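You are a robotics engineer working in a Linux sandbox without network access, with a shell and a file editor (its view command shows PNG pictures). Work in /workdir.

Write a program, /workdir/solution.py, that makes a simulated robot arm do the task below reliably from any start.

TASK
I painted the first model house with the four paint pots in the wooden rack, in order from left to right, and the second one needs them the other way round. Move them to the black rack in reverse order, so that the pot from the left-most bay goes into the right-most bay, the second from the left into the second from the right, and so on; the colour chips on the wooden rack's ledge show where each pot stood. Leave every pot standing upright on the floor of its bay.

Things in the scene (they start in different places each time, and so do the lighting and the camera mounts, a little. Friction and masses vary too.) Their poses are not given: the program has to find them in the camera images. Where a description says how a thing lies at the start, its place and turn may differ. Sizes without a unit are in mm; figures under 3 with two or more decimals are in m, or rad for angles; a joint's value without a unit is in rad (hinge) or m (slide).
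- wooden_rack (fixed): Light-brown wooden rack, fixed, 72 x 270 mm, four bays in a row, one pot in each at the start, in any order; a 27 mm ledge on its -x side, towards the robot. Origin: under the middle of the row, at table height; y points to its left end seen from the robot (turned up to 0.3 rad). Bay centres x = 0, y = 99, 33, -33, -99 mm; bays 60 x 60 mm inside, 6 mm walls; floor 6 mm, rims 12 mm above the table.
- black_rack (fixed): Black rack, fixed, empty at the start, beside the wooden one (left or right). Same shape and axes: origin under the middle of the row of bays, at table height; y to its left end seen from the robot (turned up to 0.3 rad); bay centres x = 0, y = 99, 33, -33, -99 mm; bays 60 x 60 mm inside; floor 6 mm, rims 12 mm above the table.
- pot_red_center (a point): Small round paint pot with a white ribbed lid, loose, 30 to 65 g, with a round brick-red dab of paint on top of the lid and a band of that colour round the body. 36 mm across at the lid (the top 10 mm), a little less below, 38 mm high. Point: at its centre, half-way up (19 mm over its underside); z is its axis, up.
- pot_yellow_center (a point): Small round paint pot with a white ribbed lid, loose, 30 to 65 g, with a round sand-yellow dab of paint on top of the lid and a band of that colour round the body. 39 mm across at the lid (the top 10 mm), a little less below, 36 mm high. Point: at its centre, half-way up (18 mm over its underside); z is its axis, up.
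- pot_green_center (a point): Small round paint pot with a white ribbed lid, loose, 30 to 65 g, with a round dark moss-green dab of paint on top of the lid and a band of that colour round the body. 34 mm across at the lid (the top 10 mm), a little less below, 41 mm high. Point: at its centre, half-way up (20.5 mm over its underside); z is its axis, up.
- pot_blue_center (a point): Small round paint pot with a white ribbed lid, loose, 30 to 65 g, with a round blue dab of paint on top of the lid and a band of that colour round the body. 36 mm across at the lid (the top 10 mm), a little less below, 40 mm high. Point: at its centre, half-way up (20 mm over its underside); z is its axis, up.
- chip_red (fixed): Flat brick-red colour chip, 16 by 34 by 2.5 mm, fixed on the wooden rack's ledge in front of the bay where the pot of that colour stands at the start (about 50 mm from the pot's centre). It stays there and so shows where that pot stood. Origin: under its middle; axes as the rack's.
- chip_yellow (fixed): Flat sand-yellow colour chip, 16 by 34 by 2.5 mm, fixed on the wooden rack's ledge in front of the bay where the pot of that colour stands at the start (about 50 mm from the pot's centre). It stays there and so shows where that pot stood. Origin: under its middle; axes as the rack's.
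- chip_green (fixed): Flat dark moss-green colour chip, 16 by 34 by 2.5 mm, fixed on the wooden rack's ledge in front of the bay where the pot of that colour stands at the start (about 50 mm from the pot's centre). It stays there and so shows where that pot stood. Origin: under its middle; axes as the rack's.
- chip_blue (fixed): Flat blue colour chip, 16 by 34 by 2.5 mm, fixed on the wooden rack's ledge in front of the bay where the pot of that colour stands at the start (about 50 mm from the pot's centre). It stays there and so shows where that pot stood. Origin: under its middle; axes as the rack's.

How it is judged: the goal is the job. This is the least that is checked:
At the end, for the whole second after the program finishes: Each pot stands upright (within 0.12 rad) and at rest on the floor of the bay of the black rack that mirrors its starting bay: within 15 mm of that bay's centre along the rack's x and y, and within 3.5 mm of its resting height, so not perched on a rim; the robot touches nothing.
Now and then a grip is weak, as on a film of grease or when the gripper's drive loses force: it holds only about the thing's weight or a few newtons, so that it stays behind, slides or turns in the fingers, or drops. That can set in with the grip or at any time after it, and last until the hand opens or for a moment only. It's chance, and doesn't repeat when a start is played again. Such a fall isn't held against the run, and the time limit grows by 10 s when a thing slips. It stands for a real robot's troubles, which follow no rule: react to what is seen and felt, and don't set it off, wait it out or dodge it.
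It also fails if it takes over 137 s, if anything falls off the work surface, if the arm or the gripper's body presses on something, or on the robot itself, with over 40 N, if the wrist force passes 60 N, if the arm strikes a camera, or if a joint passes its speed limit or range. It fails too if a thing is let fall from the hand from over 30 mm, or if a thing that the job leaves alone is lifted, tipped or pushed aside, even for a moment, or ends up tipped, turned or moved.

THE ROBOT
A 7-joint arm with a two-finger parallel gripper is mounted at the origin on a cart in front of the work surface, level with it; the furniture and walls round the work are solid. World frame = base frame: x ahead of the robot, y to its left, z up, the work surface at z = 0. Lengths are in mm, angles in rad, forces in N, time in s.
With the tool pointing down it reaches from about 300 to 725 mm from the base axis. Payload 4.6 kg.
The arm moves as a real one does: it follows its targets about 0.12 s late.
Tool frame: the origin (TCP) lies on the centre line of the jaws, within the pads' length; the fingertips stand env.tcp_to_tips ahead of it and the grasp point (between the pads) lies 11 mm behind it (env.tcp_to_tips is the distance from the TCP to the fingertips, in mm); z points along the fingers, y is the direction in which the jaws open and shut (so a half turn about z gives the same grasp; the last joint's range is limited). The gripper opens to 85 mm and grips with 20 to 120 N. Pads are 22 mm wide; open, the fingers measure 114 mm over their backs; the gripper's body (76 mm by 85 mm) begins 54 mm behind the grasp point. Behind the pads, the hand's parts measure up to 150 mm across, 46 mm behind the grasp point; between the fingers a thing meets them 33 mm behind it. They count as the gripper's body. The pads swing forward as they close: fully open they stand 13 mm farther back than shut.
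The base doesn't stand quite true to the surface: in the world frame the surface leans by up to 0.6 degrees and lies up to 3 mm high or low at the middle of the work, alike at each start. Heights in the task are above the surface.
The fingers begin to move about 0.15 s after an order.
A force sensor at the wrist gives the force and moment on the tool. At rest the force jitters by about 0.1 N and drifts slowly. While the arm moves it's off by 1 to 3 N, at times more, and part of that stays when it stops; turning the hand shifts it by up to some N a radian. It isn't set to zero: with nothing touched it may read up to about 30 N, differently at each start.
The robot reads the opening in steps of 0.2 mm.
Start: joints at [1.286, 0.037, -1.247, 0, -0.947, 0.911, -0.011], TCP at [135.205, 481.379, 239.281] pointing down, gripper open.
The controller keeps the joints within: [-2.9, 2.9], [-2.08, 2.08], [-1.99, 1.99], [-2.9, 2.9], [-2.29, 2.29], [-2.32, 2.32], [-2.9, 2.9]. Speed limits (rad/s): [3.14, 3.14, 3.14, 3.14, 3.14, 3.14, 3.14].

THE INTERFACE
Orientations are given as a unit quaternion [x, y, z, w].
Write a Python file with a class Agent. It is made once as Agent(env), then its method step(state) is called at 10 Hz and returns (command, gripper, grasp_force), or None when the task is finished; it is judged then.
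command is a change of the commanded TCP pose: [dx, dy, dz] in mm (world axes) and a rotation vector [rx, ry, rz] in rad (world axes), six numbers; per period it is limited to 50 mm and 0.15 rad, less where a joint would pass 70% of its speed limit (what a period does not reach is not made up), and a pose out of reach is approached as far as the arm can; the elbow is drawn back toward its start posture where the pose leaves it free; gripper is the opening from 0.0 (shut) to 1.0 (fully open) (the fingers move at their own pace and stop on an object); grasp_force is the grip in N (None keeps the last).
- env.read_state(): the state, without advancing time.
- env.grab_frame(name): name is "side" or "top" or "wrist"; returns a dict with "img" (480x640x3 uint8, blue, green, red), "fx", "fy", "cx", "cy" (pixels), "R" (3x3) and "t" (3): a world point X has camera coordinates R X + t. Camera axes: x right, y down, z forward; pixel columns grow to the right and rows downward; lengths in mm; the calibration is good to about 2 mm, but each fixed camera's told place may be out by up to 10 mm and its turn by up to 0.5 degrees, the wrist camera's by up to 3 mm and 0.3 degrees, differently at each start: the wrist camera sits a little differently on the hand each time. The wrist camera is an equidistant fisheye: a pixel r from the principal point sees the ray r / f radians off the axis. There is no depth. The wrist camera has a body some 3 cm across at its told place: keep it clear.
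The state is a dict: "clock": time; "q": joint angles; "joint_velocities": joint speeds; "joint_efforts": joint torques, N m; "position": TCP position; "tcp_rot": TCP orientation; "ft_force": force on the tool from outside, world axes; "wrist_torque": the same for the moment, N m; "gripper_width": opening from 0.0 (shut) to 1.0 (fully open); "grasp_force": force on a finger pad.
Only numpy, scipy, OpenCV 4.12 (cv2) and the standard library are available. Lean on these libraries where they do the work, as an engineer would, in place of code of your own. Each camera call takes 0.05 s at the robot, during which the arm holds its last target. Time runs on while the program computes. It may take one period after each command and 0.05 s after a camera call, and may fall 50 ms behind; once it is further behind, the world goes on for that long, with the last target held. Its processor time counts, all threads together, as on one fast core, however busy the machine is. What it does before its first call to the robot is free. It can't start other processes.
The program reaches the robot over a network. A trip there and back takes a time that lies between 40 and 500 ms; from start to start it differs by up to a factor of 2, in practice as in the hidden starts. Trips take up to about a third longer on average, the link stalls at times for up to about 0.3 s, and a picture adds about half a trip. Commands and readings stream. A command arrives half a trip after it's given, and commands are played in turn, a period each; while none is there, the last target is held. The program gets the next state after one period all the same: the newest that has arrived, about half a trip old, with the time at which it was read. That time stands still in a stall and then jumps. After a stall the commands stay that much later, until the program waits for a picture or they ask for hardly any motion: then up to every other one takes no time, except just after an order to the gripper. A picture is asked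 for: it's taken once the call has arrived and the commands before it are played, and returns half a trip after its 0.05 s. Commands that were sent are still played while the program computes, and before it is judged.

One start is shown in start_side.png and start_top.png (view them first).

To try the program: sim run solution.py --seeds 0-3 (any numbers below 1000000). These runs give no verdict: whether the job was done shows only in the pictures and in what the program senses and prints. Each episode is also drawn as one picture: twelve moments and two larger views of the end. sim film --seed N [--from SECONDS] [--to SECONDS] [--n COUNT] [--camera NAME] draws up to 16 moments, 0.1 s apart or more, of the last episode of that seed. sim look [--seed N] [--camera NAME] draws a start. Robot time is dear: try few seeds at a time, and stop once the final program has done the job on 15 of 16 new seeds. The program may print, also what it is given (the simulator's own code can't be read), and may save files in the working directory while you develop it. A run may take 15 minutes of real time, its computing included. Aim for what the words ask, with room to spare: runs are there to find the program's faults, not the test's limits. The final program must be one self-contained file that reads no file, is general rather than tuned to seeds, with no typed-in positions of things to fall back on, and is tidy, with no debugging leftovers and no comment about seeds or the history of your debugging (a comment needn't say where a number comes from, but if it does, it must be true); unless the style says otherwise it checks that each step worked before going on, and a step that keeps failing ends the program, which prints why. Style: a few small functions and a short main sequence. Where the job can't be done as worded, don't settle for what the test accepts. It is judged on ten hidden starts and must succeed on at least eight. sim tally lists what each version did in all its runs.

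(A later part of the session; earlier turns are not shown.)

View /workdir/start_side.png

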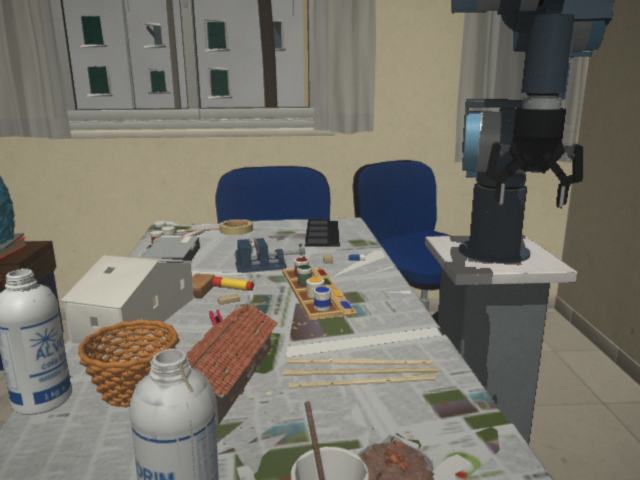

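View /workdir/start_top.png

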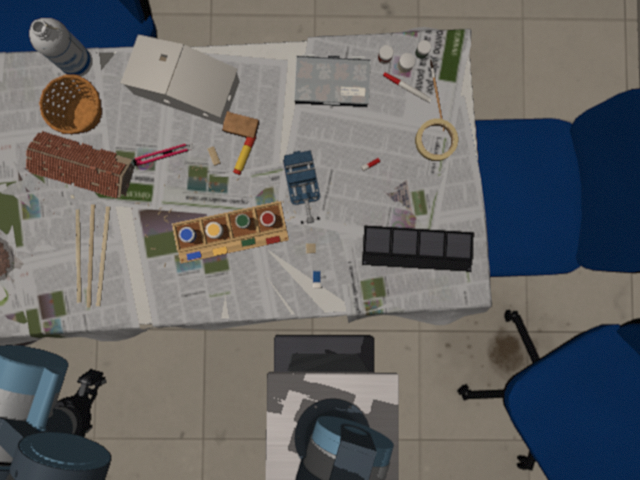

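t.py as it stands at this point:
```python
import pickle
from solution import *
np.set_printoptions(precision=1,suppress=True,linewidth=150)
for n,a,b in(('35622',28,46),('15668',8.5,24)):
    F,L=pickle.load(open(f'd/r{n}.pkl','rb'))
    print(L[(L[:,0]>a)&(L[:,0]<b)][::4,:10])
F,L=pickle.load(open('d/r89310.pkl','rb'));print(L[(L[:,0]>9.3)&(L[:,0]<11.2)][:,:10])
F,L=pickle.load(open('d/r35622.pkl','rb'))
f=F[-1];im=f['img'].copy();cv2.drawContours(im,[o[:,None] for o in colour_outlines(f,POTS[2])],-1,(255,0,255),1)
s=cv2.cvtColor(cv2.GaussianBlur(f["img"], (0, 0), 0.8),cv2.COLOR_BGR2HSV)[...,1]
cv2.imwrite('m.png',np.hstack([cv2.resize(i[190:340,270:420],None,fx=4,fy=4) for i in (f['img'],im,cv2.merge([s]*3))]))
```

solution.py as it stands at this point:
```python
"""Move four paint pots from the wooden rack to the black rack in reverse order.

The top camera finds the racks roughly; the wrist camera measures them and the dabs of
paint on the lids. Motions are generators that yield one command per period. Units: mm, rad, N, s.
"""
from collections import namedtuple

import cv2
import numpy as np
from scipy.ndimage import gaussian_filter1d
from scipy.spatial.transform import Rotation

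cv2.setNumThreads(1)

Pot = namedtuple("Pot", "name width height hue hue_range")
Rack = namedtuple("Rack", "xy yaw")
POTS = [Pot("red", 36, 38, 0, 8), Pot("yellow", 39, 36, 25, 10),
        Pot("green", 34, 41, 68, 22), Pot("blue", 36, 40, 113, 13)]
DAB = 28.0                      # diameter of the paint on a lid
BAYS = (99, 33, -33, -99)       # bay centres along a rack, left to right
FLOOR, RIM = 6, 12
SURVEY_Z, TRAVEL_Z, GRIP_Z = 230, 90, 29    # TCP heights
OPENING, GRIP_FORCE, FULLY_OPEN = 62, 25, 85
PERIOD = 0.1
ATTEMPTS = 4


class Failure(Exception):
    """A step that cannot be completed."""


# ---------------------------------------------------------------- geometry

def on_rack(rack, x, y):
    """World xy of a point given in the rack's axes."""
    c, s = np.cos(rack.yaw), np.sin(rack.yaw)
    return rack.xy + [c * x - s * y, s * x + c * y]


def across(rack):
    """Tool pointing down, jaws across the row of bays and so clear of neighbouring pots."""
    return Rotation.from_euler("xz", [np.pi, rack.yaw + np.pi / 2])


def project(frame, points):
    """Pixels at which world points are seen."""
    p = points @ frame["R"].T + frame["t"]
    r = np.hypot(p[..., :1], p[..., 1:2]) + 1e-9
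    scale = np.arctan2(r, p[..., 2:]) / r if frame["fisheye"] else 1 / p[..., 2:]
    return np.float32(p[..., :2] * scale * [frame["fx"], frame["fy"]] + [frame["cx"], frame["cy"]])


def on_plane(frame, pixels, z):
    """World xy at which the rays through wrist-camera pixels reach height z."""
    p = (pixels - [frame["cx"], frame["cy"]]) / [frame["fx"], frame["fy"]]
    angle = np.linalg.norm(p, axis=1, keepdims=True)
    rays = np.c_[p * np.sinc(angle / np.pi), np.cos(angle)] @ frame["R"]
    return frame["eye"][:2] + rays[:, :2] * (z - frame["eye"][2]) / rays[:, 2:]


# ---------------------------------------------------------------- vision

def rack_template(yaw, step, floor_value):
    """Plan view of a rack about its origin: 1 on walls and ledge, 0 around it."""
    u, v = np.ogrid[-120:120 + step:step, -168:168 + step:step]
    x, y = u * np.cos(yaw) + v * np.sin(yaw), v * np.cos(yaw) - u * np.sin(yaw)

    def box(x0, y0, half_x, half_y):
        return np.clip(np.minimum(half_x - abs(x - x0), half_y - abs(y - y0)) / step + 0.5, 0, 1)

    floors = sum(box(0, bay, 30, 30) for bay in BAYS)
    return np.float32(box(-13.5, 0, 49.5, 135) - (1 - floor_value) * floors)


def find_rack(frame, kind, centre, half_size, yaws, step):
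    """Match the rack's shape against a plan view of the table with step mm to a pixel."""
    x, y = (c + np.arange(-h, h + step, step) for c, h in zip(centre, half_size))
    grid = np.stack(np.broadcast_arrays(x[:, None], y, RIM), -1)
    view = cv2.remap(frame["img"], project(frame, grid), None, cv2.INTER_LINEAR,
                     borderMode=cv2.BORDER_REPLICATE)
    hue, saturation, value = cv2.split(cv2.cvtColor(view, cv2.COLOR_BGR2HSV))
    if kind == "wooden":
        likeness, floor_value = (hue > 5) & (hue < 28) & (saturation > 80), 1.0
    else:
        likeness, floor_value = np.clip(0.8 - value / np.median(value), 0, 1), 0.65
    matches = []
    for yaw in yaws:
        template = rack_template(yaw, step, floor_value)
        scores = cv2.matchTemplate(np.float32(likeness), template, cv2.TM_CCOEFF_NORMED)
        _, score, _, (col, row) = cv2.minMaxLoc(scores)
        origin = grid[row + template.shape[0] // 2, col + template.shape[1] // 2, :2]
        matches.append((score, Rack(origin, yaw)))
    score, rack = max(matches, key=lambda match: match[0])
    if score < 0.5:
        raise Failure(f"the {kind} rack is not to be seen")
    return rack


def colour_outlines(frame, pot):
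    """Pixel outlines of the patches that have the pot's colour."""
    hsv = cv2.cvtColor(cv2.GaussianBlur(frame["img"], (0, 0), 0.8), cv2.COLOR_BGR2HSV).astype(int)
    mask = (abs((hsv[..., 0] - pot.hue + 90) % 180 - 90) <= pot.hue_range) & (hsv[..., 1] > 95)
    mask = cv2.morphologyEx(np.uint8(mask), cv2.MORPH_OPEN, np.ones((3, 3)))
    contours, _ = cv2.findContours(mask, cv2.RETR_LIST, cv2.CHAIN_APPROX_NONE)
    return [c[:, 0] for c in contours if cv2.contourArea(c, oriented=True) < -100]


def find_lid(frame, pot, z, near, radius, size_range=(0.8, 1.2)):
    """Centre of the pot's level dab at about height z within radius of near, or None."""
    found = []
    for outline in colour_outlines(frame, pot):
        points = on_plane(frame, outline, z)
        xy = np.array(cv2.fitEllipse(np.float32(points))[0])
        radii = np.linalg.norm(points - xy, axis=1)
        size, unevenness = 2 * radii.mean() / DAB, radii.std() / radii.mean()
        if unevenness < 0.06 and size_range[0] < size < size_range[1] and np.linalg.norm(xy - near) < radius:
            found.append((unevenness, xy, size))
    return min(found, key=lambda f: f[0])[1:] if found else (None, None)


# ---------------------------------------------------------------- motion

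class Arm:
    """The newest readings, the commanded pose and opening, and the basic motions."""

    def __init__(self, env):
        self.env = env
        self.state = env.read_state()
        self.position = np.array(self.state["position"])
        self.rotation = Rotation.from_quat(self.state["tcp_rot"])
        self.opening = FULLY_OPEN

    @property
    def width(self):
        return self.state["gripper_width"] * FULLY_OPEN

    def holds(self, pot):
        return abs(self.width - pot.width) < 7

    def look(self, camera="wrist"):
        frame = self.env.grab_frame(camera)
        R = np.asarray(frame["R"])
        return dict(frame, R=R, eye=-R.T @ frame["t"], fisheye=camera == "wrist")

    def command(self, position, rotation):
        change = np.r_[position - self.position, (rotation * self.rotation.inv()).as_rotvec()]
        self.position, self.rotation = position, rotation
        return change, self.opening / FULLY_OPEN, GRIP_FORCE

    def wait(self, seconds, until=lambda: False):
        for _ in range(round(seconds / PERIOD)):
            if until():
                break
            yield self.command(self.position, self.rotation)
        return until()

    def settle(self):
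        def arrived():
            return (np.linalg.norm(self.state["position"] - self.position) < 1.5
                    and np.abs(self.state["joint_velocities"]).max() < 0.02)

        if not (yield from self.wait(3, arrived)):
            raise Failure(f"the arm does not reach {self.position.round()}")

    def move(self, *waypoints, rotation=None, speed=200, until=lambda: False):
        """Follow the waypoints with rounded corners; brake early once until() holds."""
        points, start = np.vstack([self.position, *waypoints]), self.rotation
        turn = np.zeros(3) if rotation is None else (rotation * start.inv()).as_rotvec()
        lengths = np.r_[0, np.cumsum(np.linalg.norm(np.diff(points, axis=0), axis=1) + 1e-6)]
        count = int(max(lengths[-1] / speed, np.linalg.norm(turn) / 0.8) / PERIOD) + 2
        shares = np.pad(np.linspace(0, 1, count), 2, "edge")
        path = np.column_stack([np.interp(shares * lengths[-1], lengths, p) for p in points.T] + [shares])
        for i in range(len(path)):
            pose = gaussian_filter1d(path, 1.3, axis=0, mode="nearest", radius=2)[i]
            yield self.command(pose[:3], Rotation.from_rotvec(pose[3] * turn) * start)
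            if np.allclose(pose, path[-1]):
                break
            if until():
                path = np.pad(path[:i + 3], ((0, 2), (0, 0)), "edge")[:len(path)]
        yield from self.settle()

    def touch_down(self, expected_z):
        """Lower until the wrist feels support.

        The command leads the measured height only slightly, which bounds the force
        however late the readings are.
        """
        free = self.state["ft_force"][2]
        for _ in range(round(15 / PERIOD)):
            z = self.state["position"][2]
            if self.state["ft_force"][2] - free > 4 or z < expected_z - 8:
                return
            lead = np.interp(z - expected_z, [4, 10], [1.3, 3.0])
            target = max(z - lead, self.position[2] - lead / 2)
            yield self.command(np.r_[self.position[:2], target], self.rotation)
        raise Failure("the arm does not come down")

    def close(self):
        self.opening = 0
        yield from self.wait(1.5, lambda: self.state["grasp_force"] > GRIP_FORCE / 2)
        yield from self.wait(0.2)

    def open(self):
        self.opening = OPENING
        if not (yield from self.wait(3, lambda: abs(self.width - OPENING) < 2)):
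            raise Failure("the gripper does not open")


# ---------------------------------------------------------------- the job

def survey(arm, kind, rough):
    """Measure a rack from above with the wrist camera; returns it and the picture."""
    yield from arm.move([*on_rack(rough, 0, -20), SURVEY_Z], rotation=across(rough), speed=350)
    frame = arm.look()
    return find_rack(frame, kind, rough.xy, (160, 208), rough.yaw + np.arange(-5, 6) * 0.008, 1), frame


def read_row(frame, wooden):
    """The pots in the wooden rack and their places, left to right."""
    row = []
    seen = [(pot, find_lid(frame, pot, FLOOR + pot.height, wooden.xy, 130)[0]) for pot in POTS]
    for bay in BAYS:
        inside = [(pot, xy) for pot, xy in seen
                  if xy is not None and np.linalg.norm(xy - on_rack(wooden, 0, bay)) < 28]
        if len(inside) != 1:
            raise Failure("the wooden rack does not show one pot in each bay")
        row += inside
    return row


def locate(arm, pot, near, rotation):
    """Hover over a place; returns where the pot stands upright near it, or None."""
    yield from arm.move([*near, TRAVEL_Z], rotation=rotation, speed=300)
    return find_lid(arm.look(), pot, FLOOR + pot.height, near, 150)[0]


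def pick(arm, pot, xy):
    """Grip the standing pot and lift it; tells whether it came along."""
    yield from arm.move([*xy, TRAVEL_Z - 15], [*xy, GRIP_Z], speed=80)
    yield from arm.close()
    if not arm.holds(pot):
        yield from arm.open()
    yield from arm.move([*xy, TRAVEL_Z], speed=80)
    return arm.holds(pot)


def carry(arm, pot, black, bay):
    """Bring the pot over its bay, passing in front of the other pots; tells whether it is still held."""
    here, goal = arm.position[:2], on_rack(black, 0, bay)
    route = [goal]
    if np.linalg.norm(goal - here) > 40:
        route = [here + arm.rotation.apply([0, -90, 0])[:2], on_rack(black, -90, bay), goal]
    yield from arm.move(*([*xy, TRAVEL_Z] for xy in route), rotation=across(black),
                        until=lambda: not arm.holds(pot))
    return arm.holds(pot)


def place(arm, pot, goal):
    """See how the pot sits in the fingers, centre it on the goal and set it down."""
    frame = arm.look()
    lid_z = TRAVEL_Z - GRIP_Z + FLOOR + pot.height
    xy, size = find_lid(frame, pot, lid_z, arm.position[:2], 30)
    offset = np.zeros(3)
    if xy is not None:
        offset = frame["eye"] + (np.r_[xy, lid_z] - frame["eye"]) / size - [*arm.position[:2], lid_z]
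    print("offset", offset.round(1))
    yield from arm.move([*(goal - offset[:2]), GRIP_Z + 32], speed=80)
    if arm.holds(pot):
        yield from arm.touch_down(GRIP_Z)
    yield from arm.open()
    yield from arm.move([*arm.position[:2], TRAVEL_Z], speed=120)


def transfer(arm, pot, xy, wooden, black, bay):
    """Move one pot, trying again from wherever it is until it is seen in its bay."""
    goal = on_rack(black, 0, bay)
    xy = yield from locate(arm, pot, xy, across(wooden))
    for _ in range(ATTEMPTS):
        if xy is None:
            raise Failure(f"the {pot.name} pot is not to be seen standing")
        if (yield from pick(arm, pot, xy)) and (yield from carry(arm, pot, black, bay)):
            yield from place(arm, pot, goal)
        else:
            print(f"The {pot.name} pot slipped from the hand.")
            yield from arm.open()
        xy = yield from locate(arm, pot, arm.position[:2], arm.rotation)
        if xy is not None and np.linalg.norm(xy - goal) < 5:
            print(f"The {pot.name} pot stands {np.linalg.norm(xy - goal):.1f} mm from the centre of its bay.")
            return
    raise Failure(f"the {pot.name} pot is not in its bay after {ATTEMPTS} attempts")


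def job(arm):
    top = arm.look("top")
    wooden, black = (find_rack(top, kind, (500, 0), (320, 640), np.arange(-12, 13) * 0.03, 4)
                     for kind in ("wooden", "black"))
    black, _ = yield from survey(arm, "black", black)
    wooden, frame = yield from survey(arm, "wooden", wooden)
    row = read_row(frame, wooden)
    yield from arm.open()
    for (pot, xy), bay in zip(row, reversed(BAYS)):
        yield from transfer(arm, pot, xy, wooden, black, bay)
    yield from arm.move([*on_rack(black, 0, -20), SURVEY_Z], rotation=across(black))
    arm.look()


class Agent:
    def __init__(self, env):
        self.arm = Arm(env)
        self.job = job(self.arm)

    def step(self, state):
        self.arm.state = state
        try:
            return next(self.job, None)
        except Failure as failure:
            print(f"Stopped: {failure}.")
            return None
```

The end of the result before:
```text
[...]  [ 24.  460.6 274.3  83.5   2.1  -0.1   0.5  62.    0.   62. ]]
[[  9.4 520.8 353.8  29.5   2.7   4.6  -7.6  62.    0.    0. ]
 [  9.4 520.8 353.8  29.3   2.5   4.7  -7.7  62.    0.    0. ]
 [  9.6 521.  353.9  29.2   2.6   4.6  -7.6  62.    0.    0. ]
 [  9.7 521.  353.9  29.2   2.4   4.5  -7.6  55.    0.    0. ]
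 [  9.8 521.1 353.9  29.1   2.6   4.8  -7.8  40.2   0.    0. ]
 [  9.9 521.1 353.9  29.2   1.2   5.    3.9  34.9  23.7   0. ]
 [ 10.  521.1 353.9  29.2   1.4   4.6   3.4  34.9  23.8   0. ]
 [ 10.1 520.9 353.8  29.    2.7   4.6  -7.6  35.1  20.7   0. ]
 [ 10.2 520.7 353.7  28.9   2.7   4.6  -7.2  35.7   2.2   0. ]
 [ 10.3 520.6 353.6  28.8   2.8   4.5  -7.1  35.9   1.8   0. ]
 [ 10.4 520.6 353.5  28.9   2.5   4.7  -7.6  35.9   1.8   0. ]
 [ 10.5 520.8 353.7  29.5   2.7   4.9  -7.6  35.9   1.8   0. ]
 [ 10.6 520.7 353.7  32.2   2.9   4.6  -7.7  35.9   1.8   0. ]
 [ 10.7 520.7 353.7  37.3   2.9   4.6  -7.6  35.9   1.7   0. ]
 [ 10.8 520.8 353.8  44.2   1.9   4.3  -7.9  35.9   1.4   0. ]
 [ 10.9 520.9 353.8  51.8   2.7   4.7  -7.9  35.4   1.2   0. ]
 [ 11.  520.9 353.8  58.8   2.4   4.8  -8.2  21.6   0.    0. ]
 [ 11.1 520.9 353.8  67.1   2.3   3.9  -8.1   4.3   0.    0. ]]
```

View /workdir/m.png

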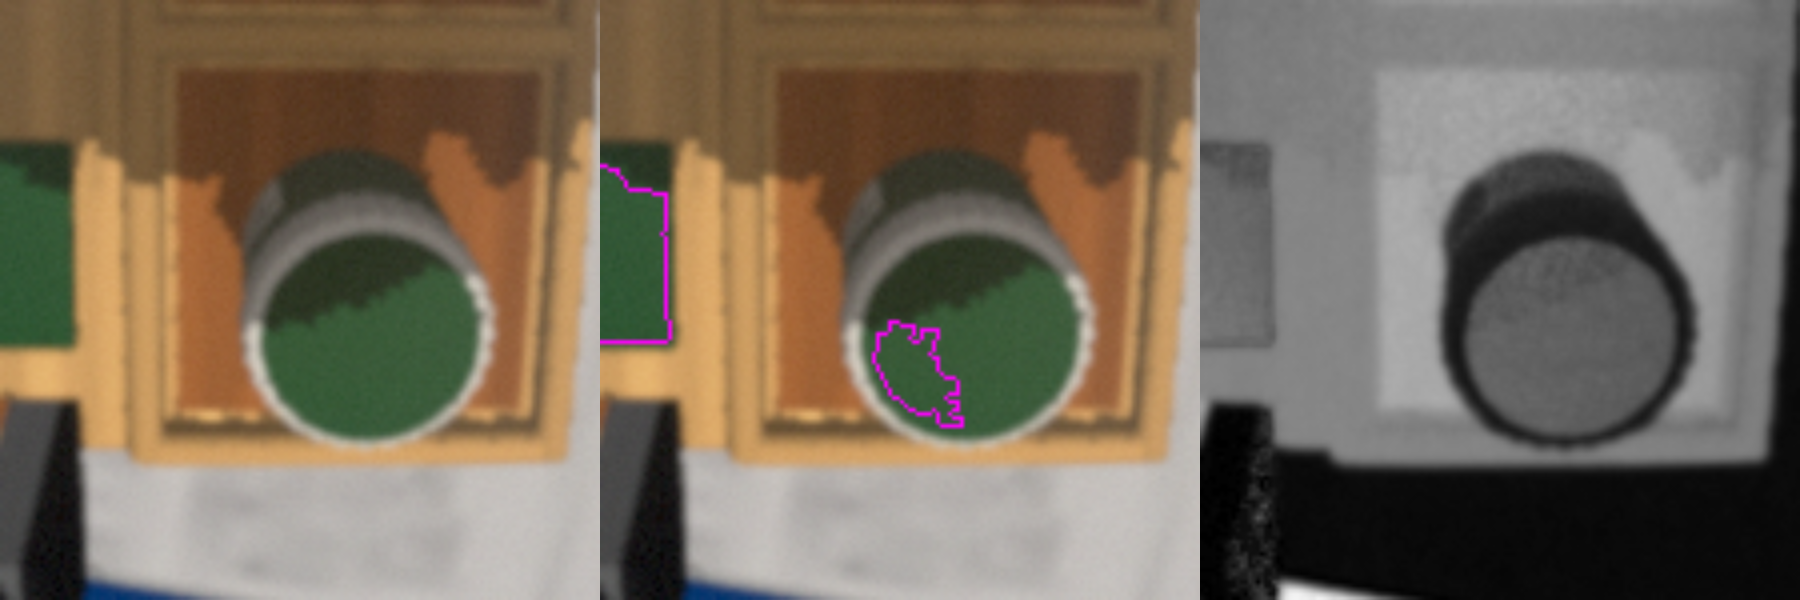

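```bash
cd /workdir; cat > ed.py <<'E'
import re
def sub(s,start,end,new):
    a=s.index(start);b=s.index(end,a);return s[:a]+new+s[b:]
E
cat > e1.py <<'E'
from ed import *
s=open('solution.py').read()
s=s.replace("from collections import namedtuple","from collections import deque, namedtuple").replace("from scipy.ndimage import gaussian_filter1d\n","")
s=s.replace('41, 68, 22)','41, 65, 28)')
s=sub(s,"SURVEY_Z, TRAVEL_Z","PERIOD =",'''SURVEY_Z, HOVER_Z, CARRY_Z, GRIP_Z = 230, 95, 70, 29    # TCP heights
OPENING, FULLY_OPEN = 62, 85
GRIP_FORCE = 25
''')
s=sub(s,"def colour_outlines","# ------",'''def colour_outlines(frame, pot):
    """Pixel outlines of the patches of the pot's colour, cut at several saturations to suit any light."""
    hsv = cv2.cvtColor(cv2.GaussianBlur(frame["img"], (0, 0), 0.8), cv2.COLOR_BGR2HSV)
    right_hue = abs((np.int16(hsv[..., 0]) - pot.hue + 90) % 180 - 90) <= pot.hue_range
    for saturation in (50, 70, 95, 125, 160):
        mask = np.uint8(right_hue & (hsv[..., 1] > saturation))
        mask = cv2.morphologyEx(mask, cv2.MORPH_OPEN, np.ones((3, 3)))
        contours, _ = cv2.findContours(mask, cv2.RETR_LIST, cv2.CHAIN_APPROX_NONE)
        yield from (c[:, 0] for c in contours if cv2.contourArea(c, oriented=True) < -100)


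def find_lid(frame, pot, z, near, radius):
    """Centre of the pot's level dab at height z within radius of near, and its seen over true size."""
    found = []
    for outline in colour_outlines(frame, pot):
        points = on_plane(frame, outline, z)
        xy = np.array(cv2.fitEllipse(np.float32(points))[0])
        radii = np.linalg.norm(points - xy, axis=1)
        size, unevenness = 2 * radii.mean() / DAB, radii.std() / radii.mean()
        if unevenness < 0.08 and 0.8 < size < 1.2 and np.linalg.norm(xy - near) < radius:
            found.append((unevenness, xy, size))
    return min(found, key=lambda f: f[0])[1:] if found else (None, None)


''')
s=sub(s,"    def look(","    def look(",'''    def grip_share(self):
        """The share of the ordered grip force that the pads feel."""
        return self.state["grasp_force"] / GRIP_FORCE

''')
s=sub(s,"    def move(","# ------",'''    def move(self, *waypoints, rotation=None, speed=200, until=lambda: False):
        """Follow the waypoints, smoothed by a moving average; brake early once until() holds."""
        points, start = np.vstack([self.position, *waypoints]), self.rotation
        turn = np.zeros(3) if rotation is None else (rotation * start.inv()).as_rotvec()
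        lengths = np.r_[0, np.cumsum(np.linalg.norm(np.diff(points, axis=0), axis=1) + 1e-6)]
        count = int(max(lengths[-1] / speed, np.linalg.norm(turn) / 0.8) / PERIOD) + 1
        recent, done = deque([np.r_[points[0], 0]] * 4, maxlen=4), 0
        while done == 0 or np.any(recent[0] != recent[-1]):
            if done == 0 or (done < count and not until()):
                done += 1
            share = done / count
            recent.append(np.r_[[np.interp(share * lengths[-1], lengths, p) for p in points.T], share])
            pose = np.mean(recent, axis=0)
            yield self.command(pose[:3], Rotation.from_rotvec(pose[3] * turn) * start)
        yield from self.settle()

    def touch_down(self, lowest_z):
        """Lower until the wrist feels support, of which a weak grip passes on only a little.

        The command leads the measured height only slightly, which bounds the force
        however late the readings are.
        """
        forces = []
        for _ in range(round(20 / PERIOD)):
            z = self.state["position"][2]
            forces.append(self.state["ft_force"][2])
            support = min(forces[-2:]) - np.median(forces[-20:])
            if support > (3 if self.grip_share() > 0.9 else 0.9) or z < lowest_z:
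                return
            target = max(z - 1.6, self.position[2] - 0.8)
            yield self.command(np.r_[self.position[:2], target], self.rotation)
        raise Failure("the arm does not come down")

    def close(self):
        self.opening = 0
        yield from self.wait(1.5, lambda: self.grip_share() > 0.5)
        yield from self.wait(0.2)

    def open(self):
        self.opening = OPENING
        yield from self.wait(1.5, lambda: self.width > OPENING - 2)
        if self.width < max(pot.width for pot in POTS) + 2:
            raise Failure("the gripper does not open")


''')
s=sub(s,"def locate(","class Agent",'''def locate(arm, pot, near, rotation):
    """Look down on a place, from higher up if need be; returns where the pot stands, or None."""
    for z in (HOVER_Z, SURVEY_Z):
        yield from arm.move([*near, z], rotation=rotation, speed=300)
        xy, _ = find_lid(arm.look(), pot, FLOOR + pot.height, near, 200)
        if xy is not None:
            return xy
    return None


def pick(arm, pot, xy):
    """Grip the standing pot and lift it, or put it back if the grip gives; tells whether it is up."""
    def slipping():
        return not arm.holds(pot) or arm.grip_share() < 0.3

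    yield from arm.move([*xy, HOVER_Z - 10], [*xy, GRIP_Z], speed=100)
    yield from arm.close()
    if slipping():
        return False
    yield from arm.move([*xy, CARRY_Z], speed=80, until=slipping)
    if not slipping():
        return True
    if arm.holds(pot):
        yield from arm.touch_down(GRIP_Z)
    return False


def carry(arm, pot, black, bay):
    """Bring the pot over its bay, passing in front of the other pots; tells whether it is still held."""
    here, goal = arm.position[:2], on_rack(black, 0, bay)
    route = [goal]
    if np.linalg.norm(goal - here) > 40:
        in_front = here + arm.rotation.apply([0, -85, 0])[:2]
        route = [in_front, on_rack(black, -85, bay), goal]
    yield from arm.move(*([*xy, CARRY_Z] for xy in route), rotation=across(black),
                        until=lambda: not arm.holds(pot))
    return arm.holds(pot)


def place(arm, pot, goal):
    """See how the pot sits in the fingers, centre it on the goal and set it down."""
    frame = arm.look()
    lid = arm.position + [0, 0, FLOOR + pot.height - GRIP_Z]
    xy, size = find_lid(frame, pot, lid[2], lid[:2], 30)
    target = np.r_[goal, CARRY_Z]
    if xy is not None:
        offset = frame["eye"] + (np.r_[xy, lid[2]] - frame["eye"]) / size - lid
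        target = np.r_[goal - offset[:2], GRIP_Z + 13 - min(offset[2], 0)]
    yield from arm.move(target, speed=60)
    yield from arm.touch_down(GRIP_Z - 8)


def transfer(arm, pot, xy, source, black, bay):
    """Move one pot, trying again from wherever it is until it is seen standing in its bay."""
    goal, rotation = on_rack(black, 0, bay), across(source)
    for attempt in range(ATTEMPTS + 1):
        xy = yield from locate(arm, pot, xy, rotation)
        if xy is None:
            raise Failure(f"the {pot.name} pot is not to be seen standing")
        if np.linalg.norm(xy - goal) < 5:
            print(f"The {pot.name} pot stands {np.linalg.norm(xy - goal):.1f} mm from the centre of its bay.")
            return
        if attempt == ATTEMPTS:
            raise Failure(f"the {pot.name} pot is not in its bay after {ATTEMPTS} attempts")
        if (yield from pick(arm, pot, xy)) and (yield from carry(arm, pot, source, black, bay)):
            yield from place(arm, pot, goal)
        else:
            print(f"The grip on the {pot.name} pot gave way.")
        xy, rotation = arm.last_held, arm.rotation
        yield from arm.open()
        yield from arm.move([*arm.position[:2], HOVER_Z], speed=150)


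def job(arm):
    top = arm.look("top")
    wooden, black = (find_rack(top, kind, (500, 0), (320, 640), np.arange(-12, 13) * 0.03, 4)
                     for kind in ("wooden", "black"))
    black, _ = yield from survey(arm, "black", black)
    wooden, frame = yield from survey(arm, "wooden", wooden)
    moves = list(zip(read_row(frame, wooden), reversed(BAYS)))
    yield from arm.open()
    for (pot, xy), bay in moves:
        yield from transfer(arm, pot, xy, wooden, black, bay)
    yield from arm.move([*on_rack(black, 0, -20), SURVEY_Z], rotation=across(black), speed=350)
    frame = arm.look()
    for (pot, _), bay in moves:
        goal = on_rack(black, 0, bay)
        if find_lid(frame, pot, FLOOR + pot.height, goal, 8)[0] is None:
            yield from transfer(arm, pot, goal, black, black, bay)
    print("All four pots stand in the black rack in reverse order.")


''')
s=sub(s,"def carry(","    yield from arm.move(*(",'''def carry(arm, pot, source, black, bay):
    """Bring the pot over its bay, passing in front of the other pots; tells whether it is still held."""
    route = [on_rack(black, -LANE, bay), on_rack(black, 0, bay)]
    for rack in (source, black):
        x, y, _ = Rotation.from_euler("z", -rack.yaw).apply([*(arm.position[:2] - rack.xy), 0])
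        if x > -LANE and abs(y) < 150:
            route.insert(0, on_rack(rack, -LANE, y))
    if np.linalg.norm(route[-1] - arm.position[:2]) < 40:
        route = route[-1:]
''')
s=s.replace("FLOOR, RIM = 6, 12\n","FLOOR, RIM = 6, 12\nLANE = 85                       # pots are carried this far in front of the rows\n").replace("ATTEMPTS = 4","ATTEMPTS = 6")
s=s.replace('''        self.opening = FULLY_OPEN

''','''        self.opening = FULLY_OPEN
        self.last_held = None

    def update(self, state):
        """Take the new readings and note where the fingers were last closed on something."""
        self.state = state
        if self.opening == 0 and self.width > 25:
            self.last_held = np.array(state["position"][:2])

''').replace("self.arm.state = state","self.arm.update(state)")
open('solution.py','w').write(s)
E
python3 e1.py; cat > t.py <<'E'
import pickle,glob,time
from solution import *
for n in glob.glob('d/r*.pkl'):
    F,L=pickle.load(open(n,'rb'));print(n)
    for f in F[2:]:
        o=[]
        for p in POTS:
          for z in (6,67):
            t=time.time();xy,s=find_lid(f,p,z+p.height,f['pos'][:2],10 if f['pos'][2]<100 else 150*(z==6));t=time.time()-t
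            if xy is not None:o.append('%s %d %.3f'%(p.name,z,s))
        print(o,end=' ')
    print(t)
E
python3 t.py
cat > drop.py <<'E'

_c=carry;_done=set();_rng=None
def carry(arm,pot,*a):
    global _rng
    if _rng is None:_rng=np.random.default_rng(int(_F[0]['img'].sum()))
    k=-1 if pot.name in _done else _rng.integers(2,33);_done.add(pot.name)
    g=_c(arm,pot,*a);i=0
    while True:
        try:c=next(g)
        except StopIteration as e:return e.value
        if k>0 and k<=i<k+2:
            c=(c[0],(pot.width+3)/85,c[2]);print('  TEST RELEASE',arm.position.round())
        i+=1
        yield c
E
cat solution.py wrap.py drop.py > devdrop.py; sim run devdrop.py --seeds 4-6 | grep -v 'grip \['
```

```text
d/r7643.pkl
['red 6 1.005', 'yellow 6 0.989', 'green 6 0.945', 'blue 6 0.971'] ['green 6 0.981'] ['green 67 0.990'] ['green 6 0.942'] ['red 6 0.970'] ['red 67 0.989'] ['red 6 0.983'] ['blue 6 1.024'] ['blue 67 0.994'] ['blue 6 1.010'] ['yellow 6 1.023'] ['yellow 67 1.011'] ['yellow 6 1.013'] ['red 6 0.995', 'yellow 6 1.004', 'green 6 0.867', 'blue 6 0.934'] 0.00936746597290039
d/r89310.pkl
['red 6 1.013', 'yellow 6 0.966', 'green 6 0.891', 'blue 6 0.950'] ['red 6 1.010'] ['red 6 0.995'] ['red 6 0.960'] ['red 67 1.011'] ['red 6 0.951'] ['green 6 0.990'] ['green 67 1.008'] ['green 6 0.972'] ['yellow 6 1.028'] ['yellow 67 0.984'] ['yellow 6 1.026'] ['blue 6 1.038'] ['blue 67 1.016'] ['blue 6 0.996'] ['red 6 0.931', 'yellow 6 1.028', 'green 6 0.952', 'blue 6 1.000'] 0.018053531646728516
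d/r15668.pkl
['red 6 1.015', 'yellow 6 1.039', 'green 6 0.868', 'blue 6 1.020'] ['red 6 0.985'] ['red 67 1.023'] ['red 6 1.028'] ['blue 6 0.995'] ['blue 67 0.989'] ['blue 6 1.040'] ['yellow 6 1.035'] ['yellow 67 1.004'] ['yellow 6 1.056'] ['green 6 0.955'] ['green 67 0.955'] ['green 6 0.999'] ['red 6 1.019', 'yellow 6 1.020', 'green 6 0.961', 'blue 6 1.022'] 0.006692647933959961
d/r35622.pkl
['red 6 1.040', 'yellow 6 1.068', 'green 6 0.871', 'blue 6 0.993'] ['yellow 6 1.053'] ['yellow 6 0.985'] ['yellow 67 1.005'] ['yellow 6 1.014'] ['red 6 1.028'] ['red 67 0.983'] ['red 6 1.036'] ['blue 6 1.001'] ['blue 67 0.995'] ['blue 6 1.029'] ['green 6 0.959'] 0.009593725204467773
seed 4: ran (17.52 s, 0.06 s of it while the program computed)
  peaks (forces smoothed over 0.04 s; joint_speed as a share of its limit): {'wrist_N': 12.17, 'joint_speed': 0.32}
  printed:
    wooden [476 232] -0.24
    black [ 484 -156] -0.21
    black [ 494 -157] -0.186
    wooden [481 232] -0.256
      TEST RELEASE [416. 205.  70.]
      TEST RELEASE [415. 185.  70.]
    The grip on the blue pot gave way.
    Stopped: the blue pot is not to be seen standing.
    d/r72582.pkl qmax [1.29 0.44 1.8  0.   1.2  0.92 1.72]
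seed 5: ran (17.9 s)
  peaks (forces smoothed over 0.04 s; joint_speed as a share of its limit): {'wrist_N': 11.39, 'joint_speed': 0.27}
  printed:
    wooden [ 448 -196] -0.12
    black [492 276] -0.27
    black [495 284] -0.27
    wooden [ 454 -193] -0.128
      TEST RELEASE [386. 169.  70.]
      TEST RELEASE [388. 187.  70.]
    The grip on the green pot gave way.
    Stopped: the green pot is not to be seen standing.
    d/r27564.pkl qmax [1.29 0.29 1.88 0.   1.05 0.97 1.91]
seed 6: ran (20.4 s)
  peaks (forces smoothed over 0.04 s; joint_speed as a share of its limit): {'wrist_N': 13.98, 'joint_speed': 0.32}
  printed:
    wooden [460 272] -0.09
    black [ 540 -164] -0.09
    black [ 542 -160] -0.098
    wooden [463 275] -0.074
      TEST RELEASE [416.  71.  70.]
      TEST RELEASE [418.  51.  70.]
    The grip on the red pot gave way.
    Stopped: the red pot is not to be seen standing.
    d/r27795.pkl qmax [1.29 0.42 1.78 0.   1.16 1.   1.82]
seed 4 drawn, picture: /workdir/pics/film_9_4.png
seed 5 drawn, picture: /workdir/pics/film_9_5.png
seed 6 drawn, picture: /workdir/pics/film_9_6.png
3 run
```

```bash
cd /workdir; python3 -c "
import pickle,cv2,numpy as np
I=[np.vstack([f['img'] for f in pickle.load(open(f'd/r{n}.pkl','rb'))[0][-2:]]) for n in (72582,27564,27795)]
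cv2.imwrite('m.png',np.hstack(I))"; sim film --seed 6 --from 13.5 --to 18 --n 16 --camera side
```

View /workdir/m.png

```text
picture: /workdir/pics/part_0_6.png
```

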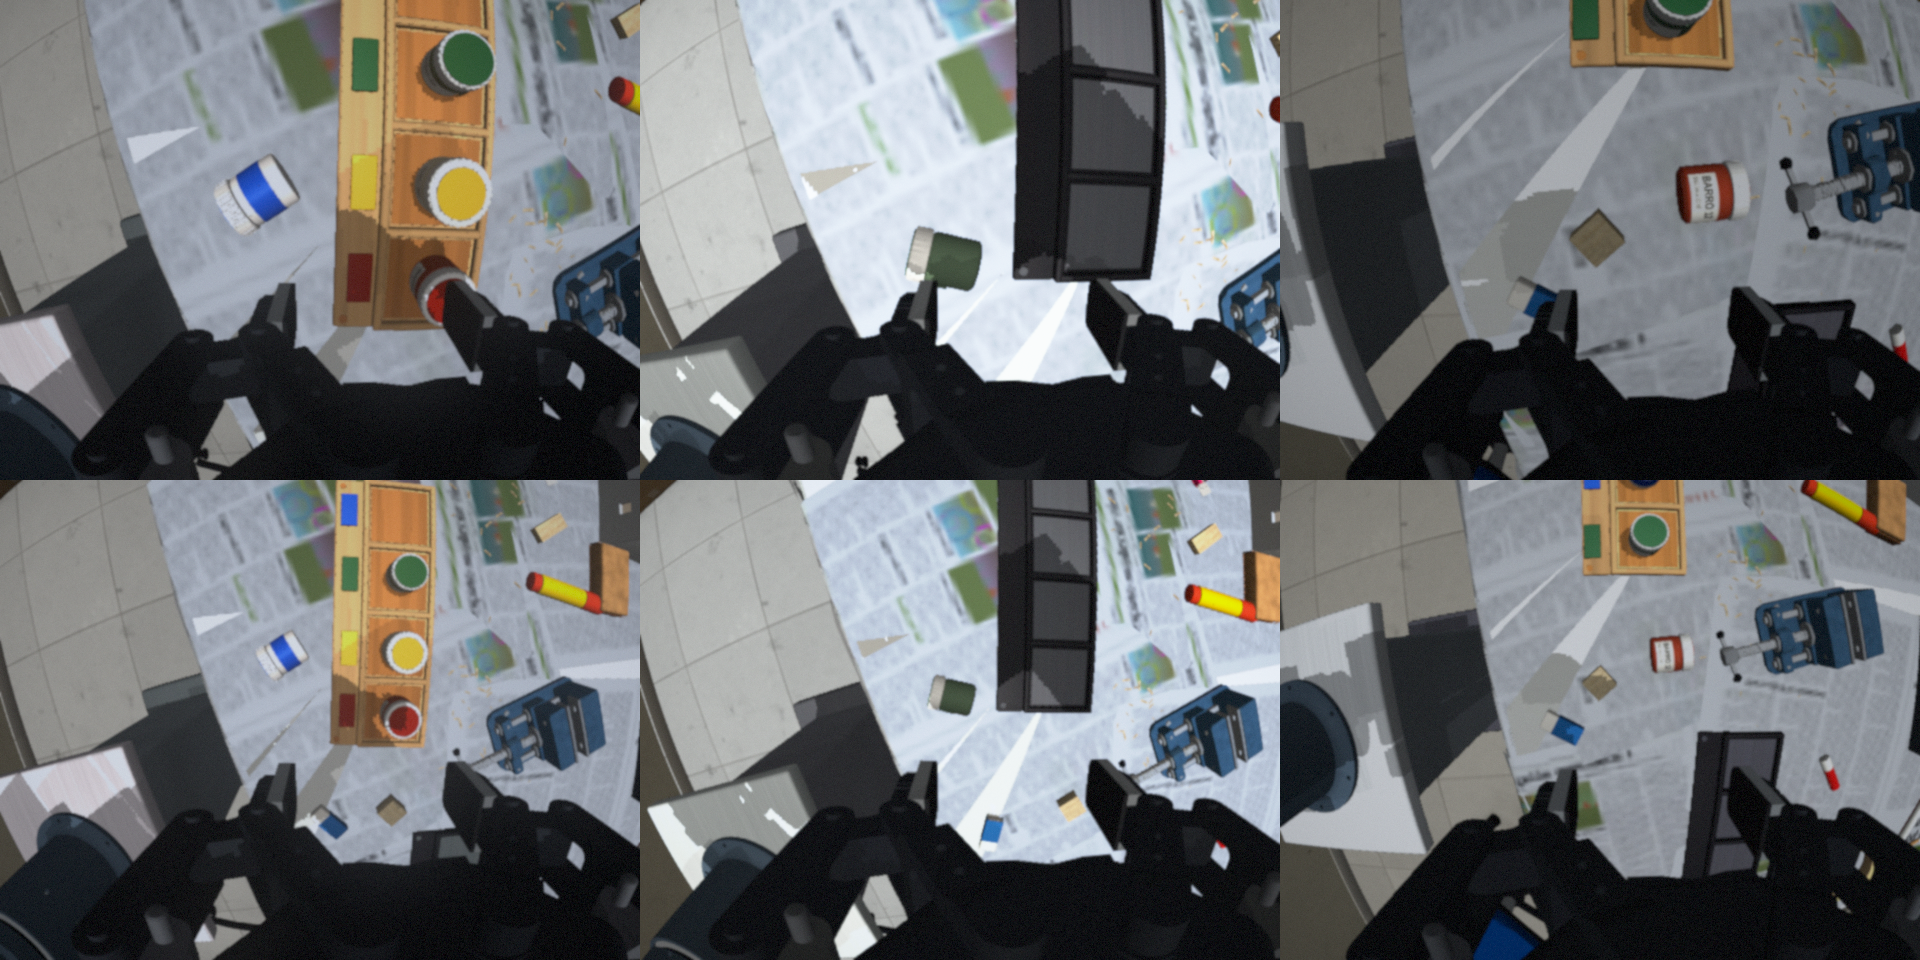

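```bash
cd /workdir; python3 -c "
import pickle,numpy as np
np.set_printoptions(precision=1,suppress=True,linewidth=150)
F,L=pickle.load(open('d/r27564.pkl','rb'));i=np.where((L[:,7]<25))[0][0];print(L[i-7:i+3,:10]);open('tt','w').write('--from %.1f --to %.1f'%(L[i,0]-.5,L[i,0]+.6))"; sim film --seed 5 $(cat tt) --n 12 --camera wrist
```

```text
[[ 11.  384.1  83.2  70.    1.3  -5.2  -1.1  32.8  24.9   0. ]
 [ 11.1 384.4 102.8  70.    1.8  -5.6  -1.3  32.8  24.9   0. ]
 [ 11.2 384.8 123.8  70.    1.4  -5.2  -1.7  32.8  24.9   0. ]
 [ 11.3 385.  141.7  70.    0.6  -5.   -1.7  32.8  24.9   0. ]
 [ 11.4 385.5 162.6  70.    0.7  -5.3  -1.4  36.1   0.    0. ]
 [ 11.5 387.3 180.   70.1   0.3  -4.8  -0.5  36.9   0.    0. ]
 [ 11.6 392.5 192.7  70.1   0.9  -4.8  -1.5  33.5   0.    0. ]
 [ 11.7 402.3 199.8  70.2   0.8  -4.5  -0.6  18.7   0.    0. ]
 [ 11.8 415.  201.3  70.2  -0.2  -5.2  -1.6   5.1   0.    0. ]
 [ 11.9 432.  198.5  70.3   1.   -6.2  -0.9   0.    0.    0. ]]
picture: /workdir/pics/part_1_5.png
```

View /workdir/pics/part_1_5.png

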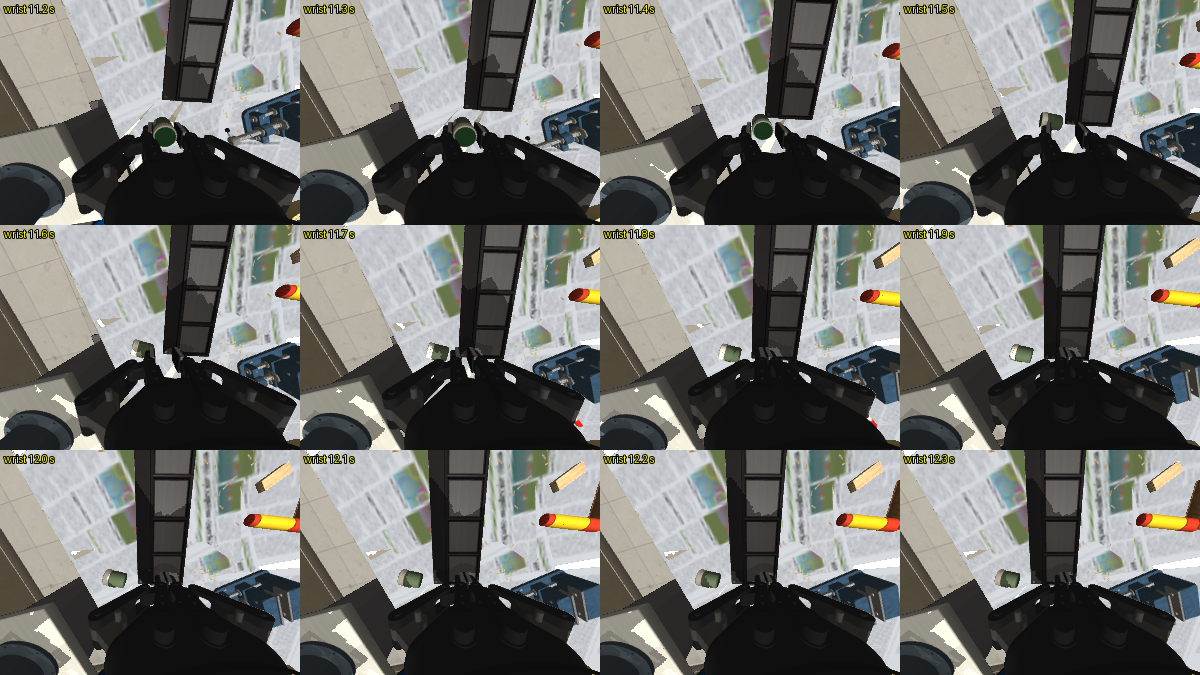

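```bash
cd /workdir; cat > e2.py <<'E'
from ed import *
s=open('solution.py').read()
s=s.replace('POTS = [','Dab = namedtuple("Dab", "unevenness centre normal size eye")    # size: as seen, over the true one\nPOTS = [')
s=s.replace("ATTEMPTS = 6\n",'''ATTEMPTS = 6
# Axes of the planes in which a lid may lie; the third is the pot's axis.
STANDING = [np.eye(3)]
LYING = Rotation.from_euler("yz", [(pitch, heading) for pitch in (75, 90, 105)
                                   for heading in range(0, 360, 6)], degrees=True).as_matrix()
''')
s=sub(s,"def on_plane","# ------",'''def rays_through(frame, pixels):
    """World directions seen by pixels of the wrist camera."""
    p = (pixels - [frame["cx"], frame["cy"]]) / [frame["fx"], frame["fy"]]
    angle = np.linalg.norm(p, axis=1, keepdims=True)
    return np.c_[p * np.sinc(angle / np.pi), np.cos(angle)] @ frame["R"]


def triangulate(a, b):
    """The point at which two sightings of a dab cross."""
    rays = np.column_stack([a.centre - a.eye, b.eye - b.centre])
    return a.eye + rays[:, 0] * np.linalg.lstsq(rays, b.eye - a.eye, rcond=None)[0][0]


def route(start, wooden, black, bay):
    """Waypoints to a bay of the black rack that pass in front of the racks and the other pots."""
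    entry, goal = on_rack(black, -LANE, bay), on_rack(black, 0, bay)
    if np.linalg.norm(goal - start) < 40:
        return [goal]
    for rack in (wooden, black):
        x, y, _ = Rotation.from_euler("z", -rack.yaw).apply([*(start - rack.xy), 0])
        if x > -LANE and abs(y) < 150:
            start = on_rack(rack, -LANE, y)
    corners = [on_rack(rack, -LANE, y) for rack in (wooden, black) for y in (-145, 145)]
    corners = [c for c in corners if (c[1] - start[1]) * (c[1] - entry[1]) < 0]
    return [start, *sorted(corners, key=lambda c: abs(c[1] - start[1])), entry, goal]


''')
s=sub(s,"def find_lid","# ------",'''def fit_dab(eye, rays, anchor, axes):
    """How an outline's rays meet the plane through anchor with the given axes."""
    points = rays @ axes
    points *= (anchor - eye) @ axes[:, 2] / points[:, 2:]
    middle = np.r_[cv2.fitEllipse(np.float32(points[:, :2]))[0], points[0, 2]]
    radii = np.linalg.norm(points - middle, axis=1)
    return Dab(radii.std() / radii.mean(), eye + axes @ middle, axes[:, 2], 2 * radii.mean() / DAB, eye)


def find_dab(frame, pot, near, radius, z=None, planes=STANDING):
    """The pot's dab within radius of near, at height z (by default as in a bay), or None."""
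    z = FLOOR + pot.height if z is None else z
    eye, dabs = frame["eye"], []
    for outline in colour_outlines(frame, pot):
        rays = rays_through(frame, outline)
        sight = rays.mean(axis=0)
        anchor = eye + sight * (z - eye[2]) / sight[2]
        if np.linalg.norm(anchor[:2] - near) < radius:
            dabs += [fit_dab(eye, rays, anchor, axes) for axes in planes if sight @ axes[:, 2] < -0.25]
    dabs = [dab for dab in dabs if dab.unevenness < 0.075 and 0.8 < dab.size < 1.2]
    return min(dabs, key=lambda dab: dab.unevenness, default=None)


def read_row(frame, wooden):
    """The pots in the wooden rack, left to right."""
    row = [[pot for pot in POTS if find_dab(frame, pot, on_rack(wooden, 0, bay), 28)] for bay in BAYS]
    if any(len(pots) != 1 for pots in row):
        raise Failure("the wooden rack does not show one pot in each bay")
    return [pots[0] for pots in row]


''')
s=sub(s,"    def open(","# ------",'''    def open(self, opening=OPENING):
        self.opening = opening
        yield from self.wait(1.5, lambda: self.width > opening - 2)
        if self.width < max(pot.width for pot in POTS) + 2:
            raise Failure("the gripper does not open")


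''')
a=s.index("def survey")
s=s[:a]+sub(s[a:],"def read_row","def pick",'''def locate_standing(arm, pot, near, rotation):
    """Look down on a place, from higher up if need be; returns where the pot stands, or None."""
    for z in (HOVER_Z, SURVEY_Z):
        yield from arm.move([*near, z], rotation=rotation, speed=300)
        dab = find_dab(arm.look(), pot, near, 200)
        if dab:
            return dab.centre[:2]
    return None


def peek(arm, pot, near, radius, bearing, rack):
    """Look at a place aslant from the given bearing for the dab of a lying pot."""
    rotation = Rotation.from_rotvec([-0.7 * np.sin(bearing), 0.7 * np.cos(bearing), 0]) * across(rack)
    yield from arm.move([*near, pot.width / 2] - rotation.apply([45, 0, 150]), rotation=rotation)
    return find_dab(arm.look(), pot, near, radius, pot.width / 2, LYING)


def locate_lying(arm, pot, near, rack):
    """Look round a place for the toppled pot; returns its lid's centre and the bearing it faces."""
    for bearing in np.arange(5) * 2 * np.pi / 5:
        dab = yield from peek(arm, pot, near, 200, bearing, rack)
        if dab:
            facing = np.arctan2(dab.normal[1], dab.normal[0])
            a = yield from peek(arm, pot, dab.centre[:2], 30, facing - 0.5, rack)
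            b = a and (yield from peek(arm, pot, dab.centre[:2], 30, facing + 0.5, rack))
            if b:
                normal = a.normal + b.normal
                return triangulate(b, a), np.arctan2(normal[1], normal[0])
    raise Failure(f"the {pot.name} pot is not to be seen, standing or lying")


def stand_up(arm, pot, lid, facing, black, bay):
    """Grip the lying pot aslant by its lid and swing the hand over to stand it in its bay."""
    grip_lean, release_lean = np.radians([30, 48])
    # Of the two equal grasps, take the one with the camera uppermost if the last joint allows.
    side = 1 if np.cos(facing - np.arctan2(lid[1], lid[0])) < 0.3 else -1
    down = Rotation.from_euler("xz", [np.pi, facing + np.pi * (side > 0)])
    rotation = down * Rotation.from_euler("y", side * grip_lean)
    grip = lid - 8 * np.array([np.cos(facing), np.sin(facing), 0])
    above, straight = [*grip[:2], HOVER_Z + 15], Rotation.from_euler("x", np.pi)
    unwind = down.apply([1, 0, 0])[1] < 0    # then the short way round may pass the last joint's stop
    if unwind:
        yield from arm.move(above, rotation=straight)
    yield from arm.open(pot.width + 16)
    yield from arm.move(above, rotation=rotation)
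    yield from arm.move(grip + [0, 0, 20], speed=100)
    yield from arm.touch_down(grip[2])
    yield from arm.move(arm.position + [0, 0, 3])
    yield from arm.close()
    yield from arm.move(above, speed=100)
    if unwind:
        yield from arm.move(above, rotation=straight)
    goal = on_rack(black, 0, bay)
    rotation = across(black) * Rotation.from_euler("y", -side * release_lean)
    yield from arm.move([*goal, above[2]], rotation=rotation, until=lambda: not arm.holds(pot))
    if arm.holds(pot):
        yield from arm.move([*goal, FLOOR + pot.height + 8], speed=100)
        yield from arm.touch_down(GRIP_Z - 4)


''')
s=sub(s,"def carry","class Agent",'''def carry(arm, pot, waypoints, rotation):
    """Take the pot along the waypoints, stopping if it is lost; tells whether it is still held."""
    yield from arm.move(*([*xy, CARRY_Z] for xy in waypoints), rotation=rotation,
                        until=lambda: not arm.holds(pot))
    return arm.holds(pot)


def place(arm, pot, goal):
    """See how the pot sits in the fingers, centre it on the goal and set it down."""
    lid = arm.position + [0, 0, FLOOR + pot.height - GRIP_Z]
    dab = find_dab(arm.look(), pot, lid[:2], 30, lid[2])
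    if dab:
        offset = dab.eye + (dab.centre - dab.eye) / dab.size - lid
        yield from arm.move([*(goal - offset[:2]), GRIP_Z + 13 - min(offset[2], 0)], speed=60)
    if arm.holds(pot):
        yield from arm.touch_down(GRIP_Z - 8)


def transfer(arm, pot, near, rotation, wooden, black, bay):
    """Move one pot, trying again from wherever it is until it is seen standing in its bay."""
    goal = on_rack(black, 0, bay)
    for attempt in range(ATTEMPTS + 1):
        xy = yield from locate_standing(arm, pot, near, rotation)
        if xy is not None and np.linalg.norm(xy - goal) < 5:
            print(f"The {pot.name} pot stands {np.linalg.norm(xy - goal):.1f} mm from the centre of its bay.")
            return
        if attempt == ATTEMPTS:
            raise Failure(f"the {pot.name} pot is not in its bay after {ATTEMPTS} attempts")
        if xy is None:
            print(f"The {pot.name} pot is not seen standing; looking for it on its side.")
            lid, facing = yield from locate_lying(arm, pot, near, black)
            yield from stand_up(arm, pot, lid, facing, black, bay)
        elif not (yield from pick(arm, pot, xy)):
            print(f"The grip on the {pot.name} pot gave way.")
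        elif not (yield from carry(arm, pot, route(xy, wooden, black, bay), across(black))):
            print(f"The {pot.name} pot fell on the way.")
        else:
            yield from place(arm, pot, goal)
        near = arm.last_held
        rotation = across(min(wooden, black, key=lambda rack: np.linalg.norm(rack.xy - near)))
        yield from arm.open()
        yield from arm.move([*arm.position[:2], HOVER_Z], speed=150)


def job(arm):
    top = arm.look("top")
    wooden, black = (find_rack(top, kind, *WORKSPACE, np.arange(-12, 13) * 0.03, 4)
                     for kind in ("wooden", "black"))
    black, _ = yield from survey(arm, "black", black)
    wooden, frame = yield from survey(arm, "wooden", wooden)
    moves = list(zip(read_row(frame, wooden), BAYS, reversed(BAYS)))
    yield from arm.open()
    for pot, start, bay in moves:
        yield from transfer(arm, pot, on_rack(wooden, 0, start), across(wooden), wooden, black, bay)
    yield from arm.move([*on_rack(black, 0, -20), SURVEY_Z], rotation=across(black), speed=350)
    frame = arm.look()
    for pot, _, bay in moves:
        if not find_dab(frame, pot, on_rack(black, 0, bay), 8):
            yield from transfer(arm, pot, on_rack(black, 0, bay), across(black), wooden, black, bay)
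    print("All four pots stand in the black rack in reverse order.")


''')
s=s.replace("SURVEY_Z, HOVER_Z","WORKSPACE = (500, 0), (320, 640)    # centre and half size of the area searched for the racks\nSURVEY_Z, HOVER_Z",1)
open('solution.py','w').write(s)
E
python3 e2.py; cat >> wrap.py <<'E'
_pk=peek
def peek(arm,*a):
    d=yield from _pk(arm,*a);print('  peek t%.1f'%arm.state['clock'],round(a[3],2),d and (round(d.unevenness,3),d.centre.round(),d.normal.round(2),round(d.size,2)));return d
_su=stand_up
def stand_up(arm,pot,lid,facing,*a):
    print('  lying',lid.round(1),round(facing,2));yield from _su(arm,pot,lid,facing,*a)
E
cat solution.py wrap.py drop.py > devdrop.py; sim run devdrop.py --seeds 4-6 | grep -v 'grip \['| sed 's/np.float64//g;s/array//g'
```

```text
seed 4: ran (55.56 s, 0.11 s of it while the program computed)
  peaks (forces smoothed over 0.04 s; joint_speed as a share of its limit): {'wrist_N': 23.85, 'joint_speed': 0.7}
  printed:
    wooden [476 232] -0.24
    black [ 484 -156] -0.21
    black [ 494 -157] -0.186
    wooden [481 232] -0.256
      TEST RELEASE [388. 211.  70.]
      TEST RELEASE [383. 192.  70.]
    The blue pot fell on the way.
      touch z 32.3 t 22.9-27.6
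    The blue pot stands 3.7 mm from the centre of its bay.
      TEST RELEASE [ 411. -150.   70.]
      TEST RELEASE [ 415. -164.   70.]
    The green pot fell on the way.
    The green pot is not seen standing; looking for it on its side.
      peek t46.4 0.0 None
      peek t49.6 1.26 None
    Stopped: the arm does not reach [ 331. -154.  144.].
    d/r72582.pkl qmax [1.29 1.13 1.99 0.61 2.29 1.89 1.91]
seed 5: ran (55.83 s, 0.1 s of it while the program computed)
  peaks (forces smoothed over 0.04 s; joint_speed as a share of its limit): {'wrist_N': 22.38, 'joint_speed': 0.7}
  printed:
    wooden [ 448 -196] -0.12
    black [492 276] -0.27
    black [495 284] -0.27
    wooden [ 454 -193] -0.128
      TEST RELEASE [378. 170.  70.]
      TEST RELEASE [382. 187.  70.]
    The green pot fell on the way.
      touch z 35.4 t 21.3-25.6
    The green pot stands 2.6 mm from the centre of its bay.
      TEST RELEASE [410. 262.  70.]
      TEST RELEASE [423. 267.  70.]
    The blue pot fell on the way.
    The blue pot is not seen standing; looking for it on its side.
      peek t43.7 0.0 None
      peek t45.6 1.26 None
      peek t48.8 2.51 ((0.031), ([383., 292.,  17.]), ([-0.91,  0.41,  0.  ]), (0.96))
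      peek t50.0 2.22 ((0.029), ([382., 292.,  18.]), ([-0.91,  0.41,  0.  ]), (0.98))
    Stopped: the arm does not reach [278. 241. 123.].
    d/r27564.pkl qmax [1.62 1.2  1.99 0.68 2.01 1.98 1.91]
seed 6: ran (111.77 s, 0.12 s of it while the program computed)
  peaks (forces smoothed over 0.04 s; joint_speed as a share of its limit): {'wrist_N': 19.83, 'joint_speed': 0.7}
  printed:
    wooden [460 272] -0.09
    black [ 540 -164] -0.09
    black [ 542 -160] -0.098
    wooden [463 275] -0.074
      TEST RELEASE [405.  85.  70.]
      TEST RELEASE [416.  69.  70.]
    The red pot fell on the way.
      touch z 28.7 t 20.6-23.1
    The grip on the red pot gave way.
      touch z 33.1 t 33.1-36.5
    The red pot stands 0.8 mm from the centre of its bay.
      TEST RELEASE [401.  91.  70.]
      TEST RELEASE [412.  75.  70.]
    The yellow pot fell on the way.
      touch z 33.5 t 58.2-60.9
    The yellow pot stands 2.0 mm from the centre of its bay.
      TEST RELEASE [377. 129.  70.]
      TEST RELEASE [385. 112.  70.]
    The blue pot fell on the way.
      touch z 37.1 t 81.3-84.3
    The blue pot stands 1.0 mm from the centre of its bay.
      TEST RELEASE [404. 176.  70.]
      TEST RELEASE [388. 173.  70.]
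    The green pot fell on the way.
    The green pot is not seen standing; looking for it on its side.
      peek t100.0 0.0 None
      peek t102.4 1.26 None
      peek t104.6 2.51 ((0.028), ([326., 186.,  16.]), ([-0.99,  0.1 ,  0.  ]), (1.0))
      peek t105.9 2.54 ((0.022), ([326., 186.,  17.]), ([-0.99,  0.1 ,  0.  ]), (0.93))
    Stopped: the arm does not reach [237. 106. 118.].
    d/r27795.pkl qmax [1.67 0.86 1.99 0.62 2.29 1.58 1.97]
seed 4 drawn, picture: /workdir/pics/film_12_4.png
seed 5 drawn, picture: /workdir/pics/film_12_5.png
seed 6 drawn, picture: /workdir/pics/film_12_6.png
3 run
```

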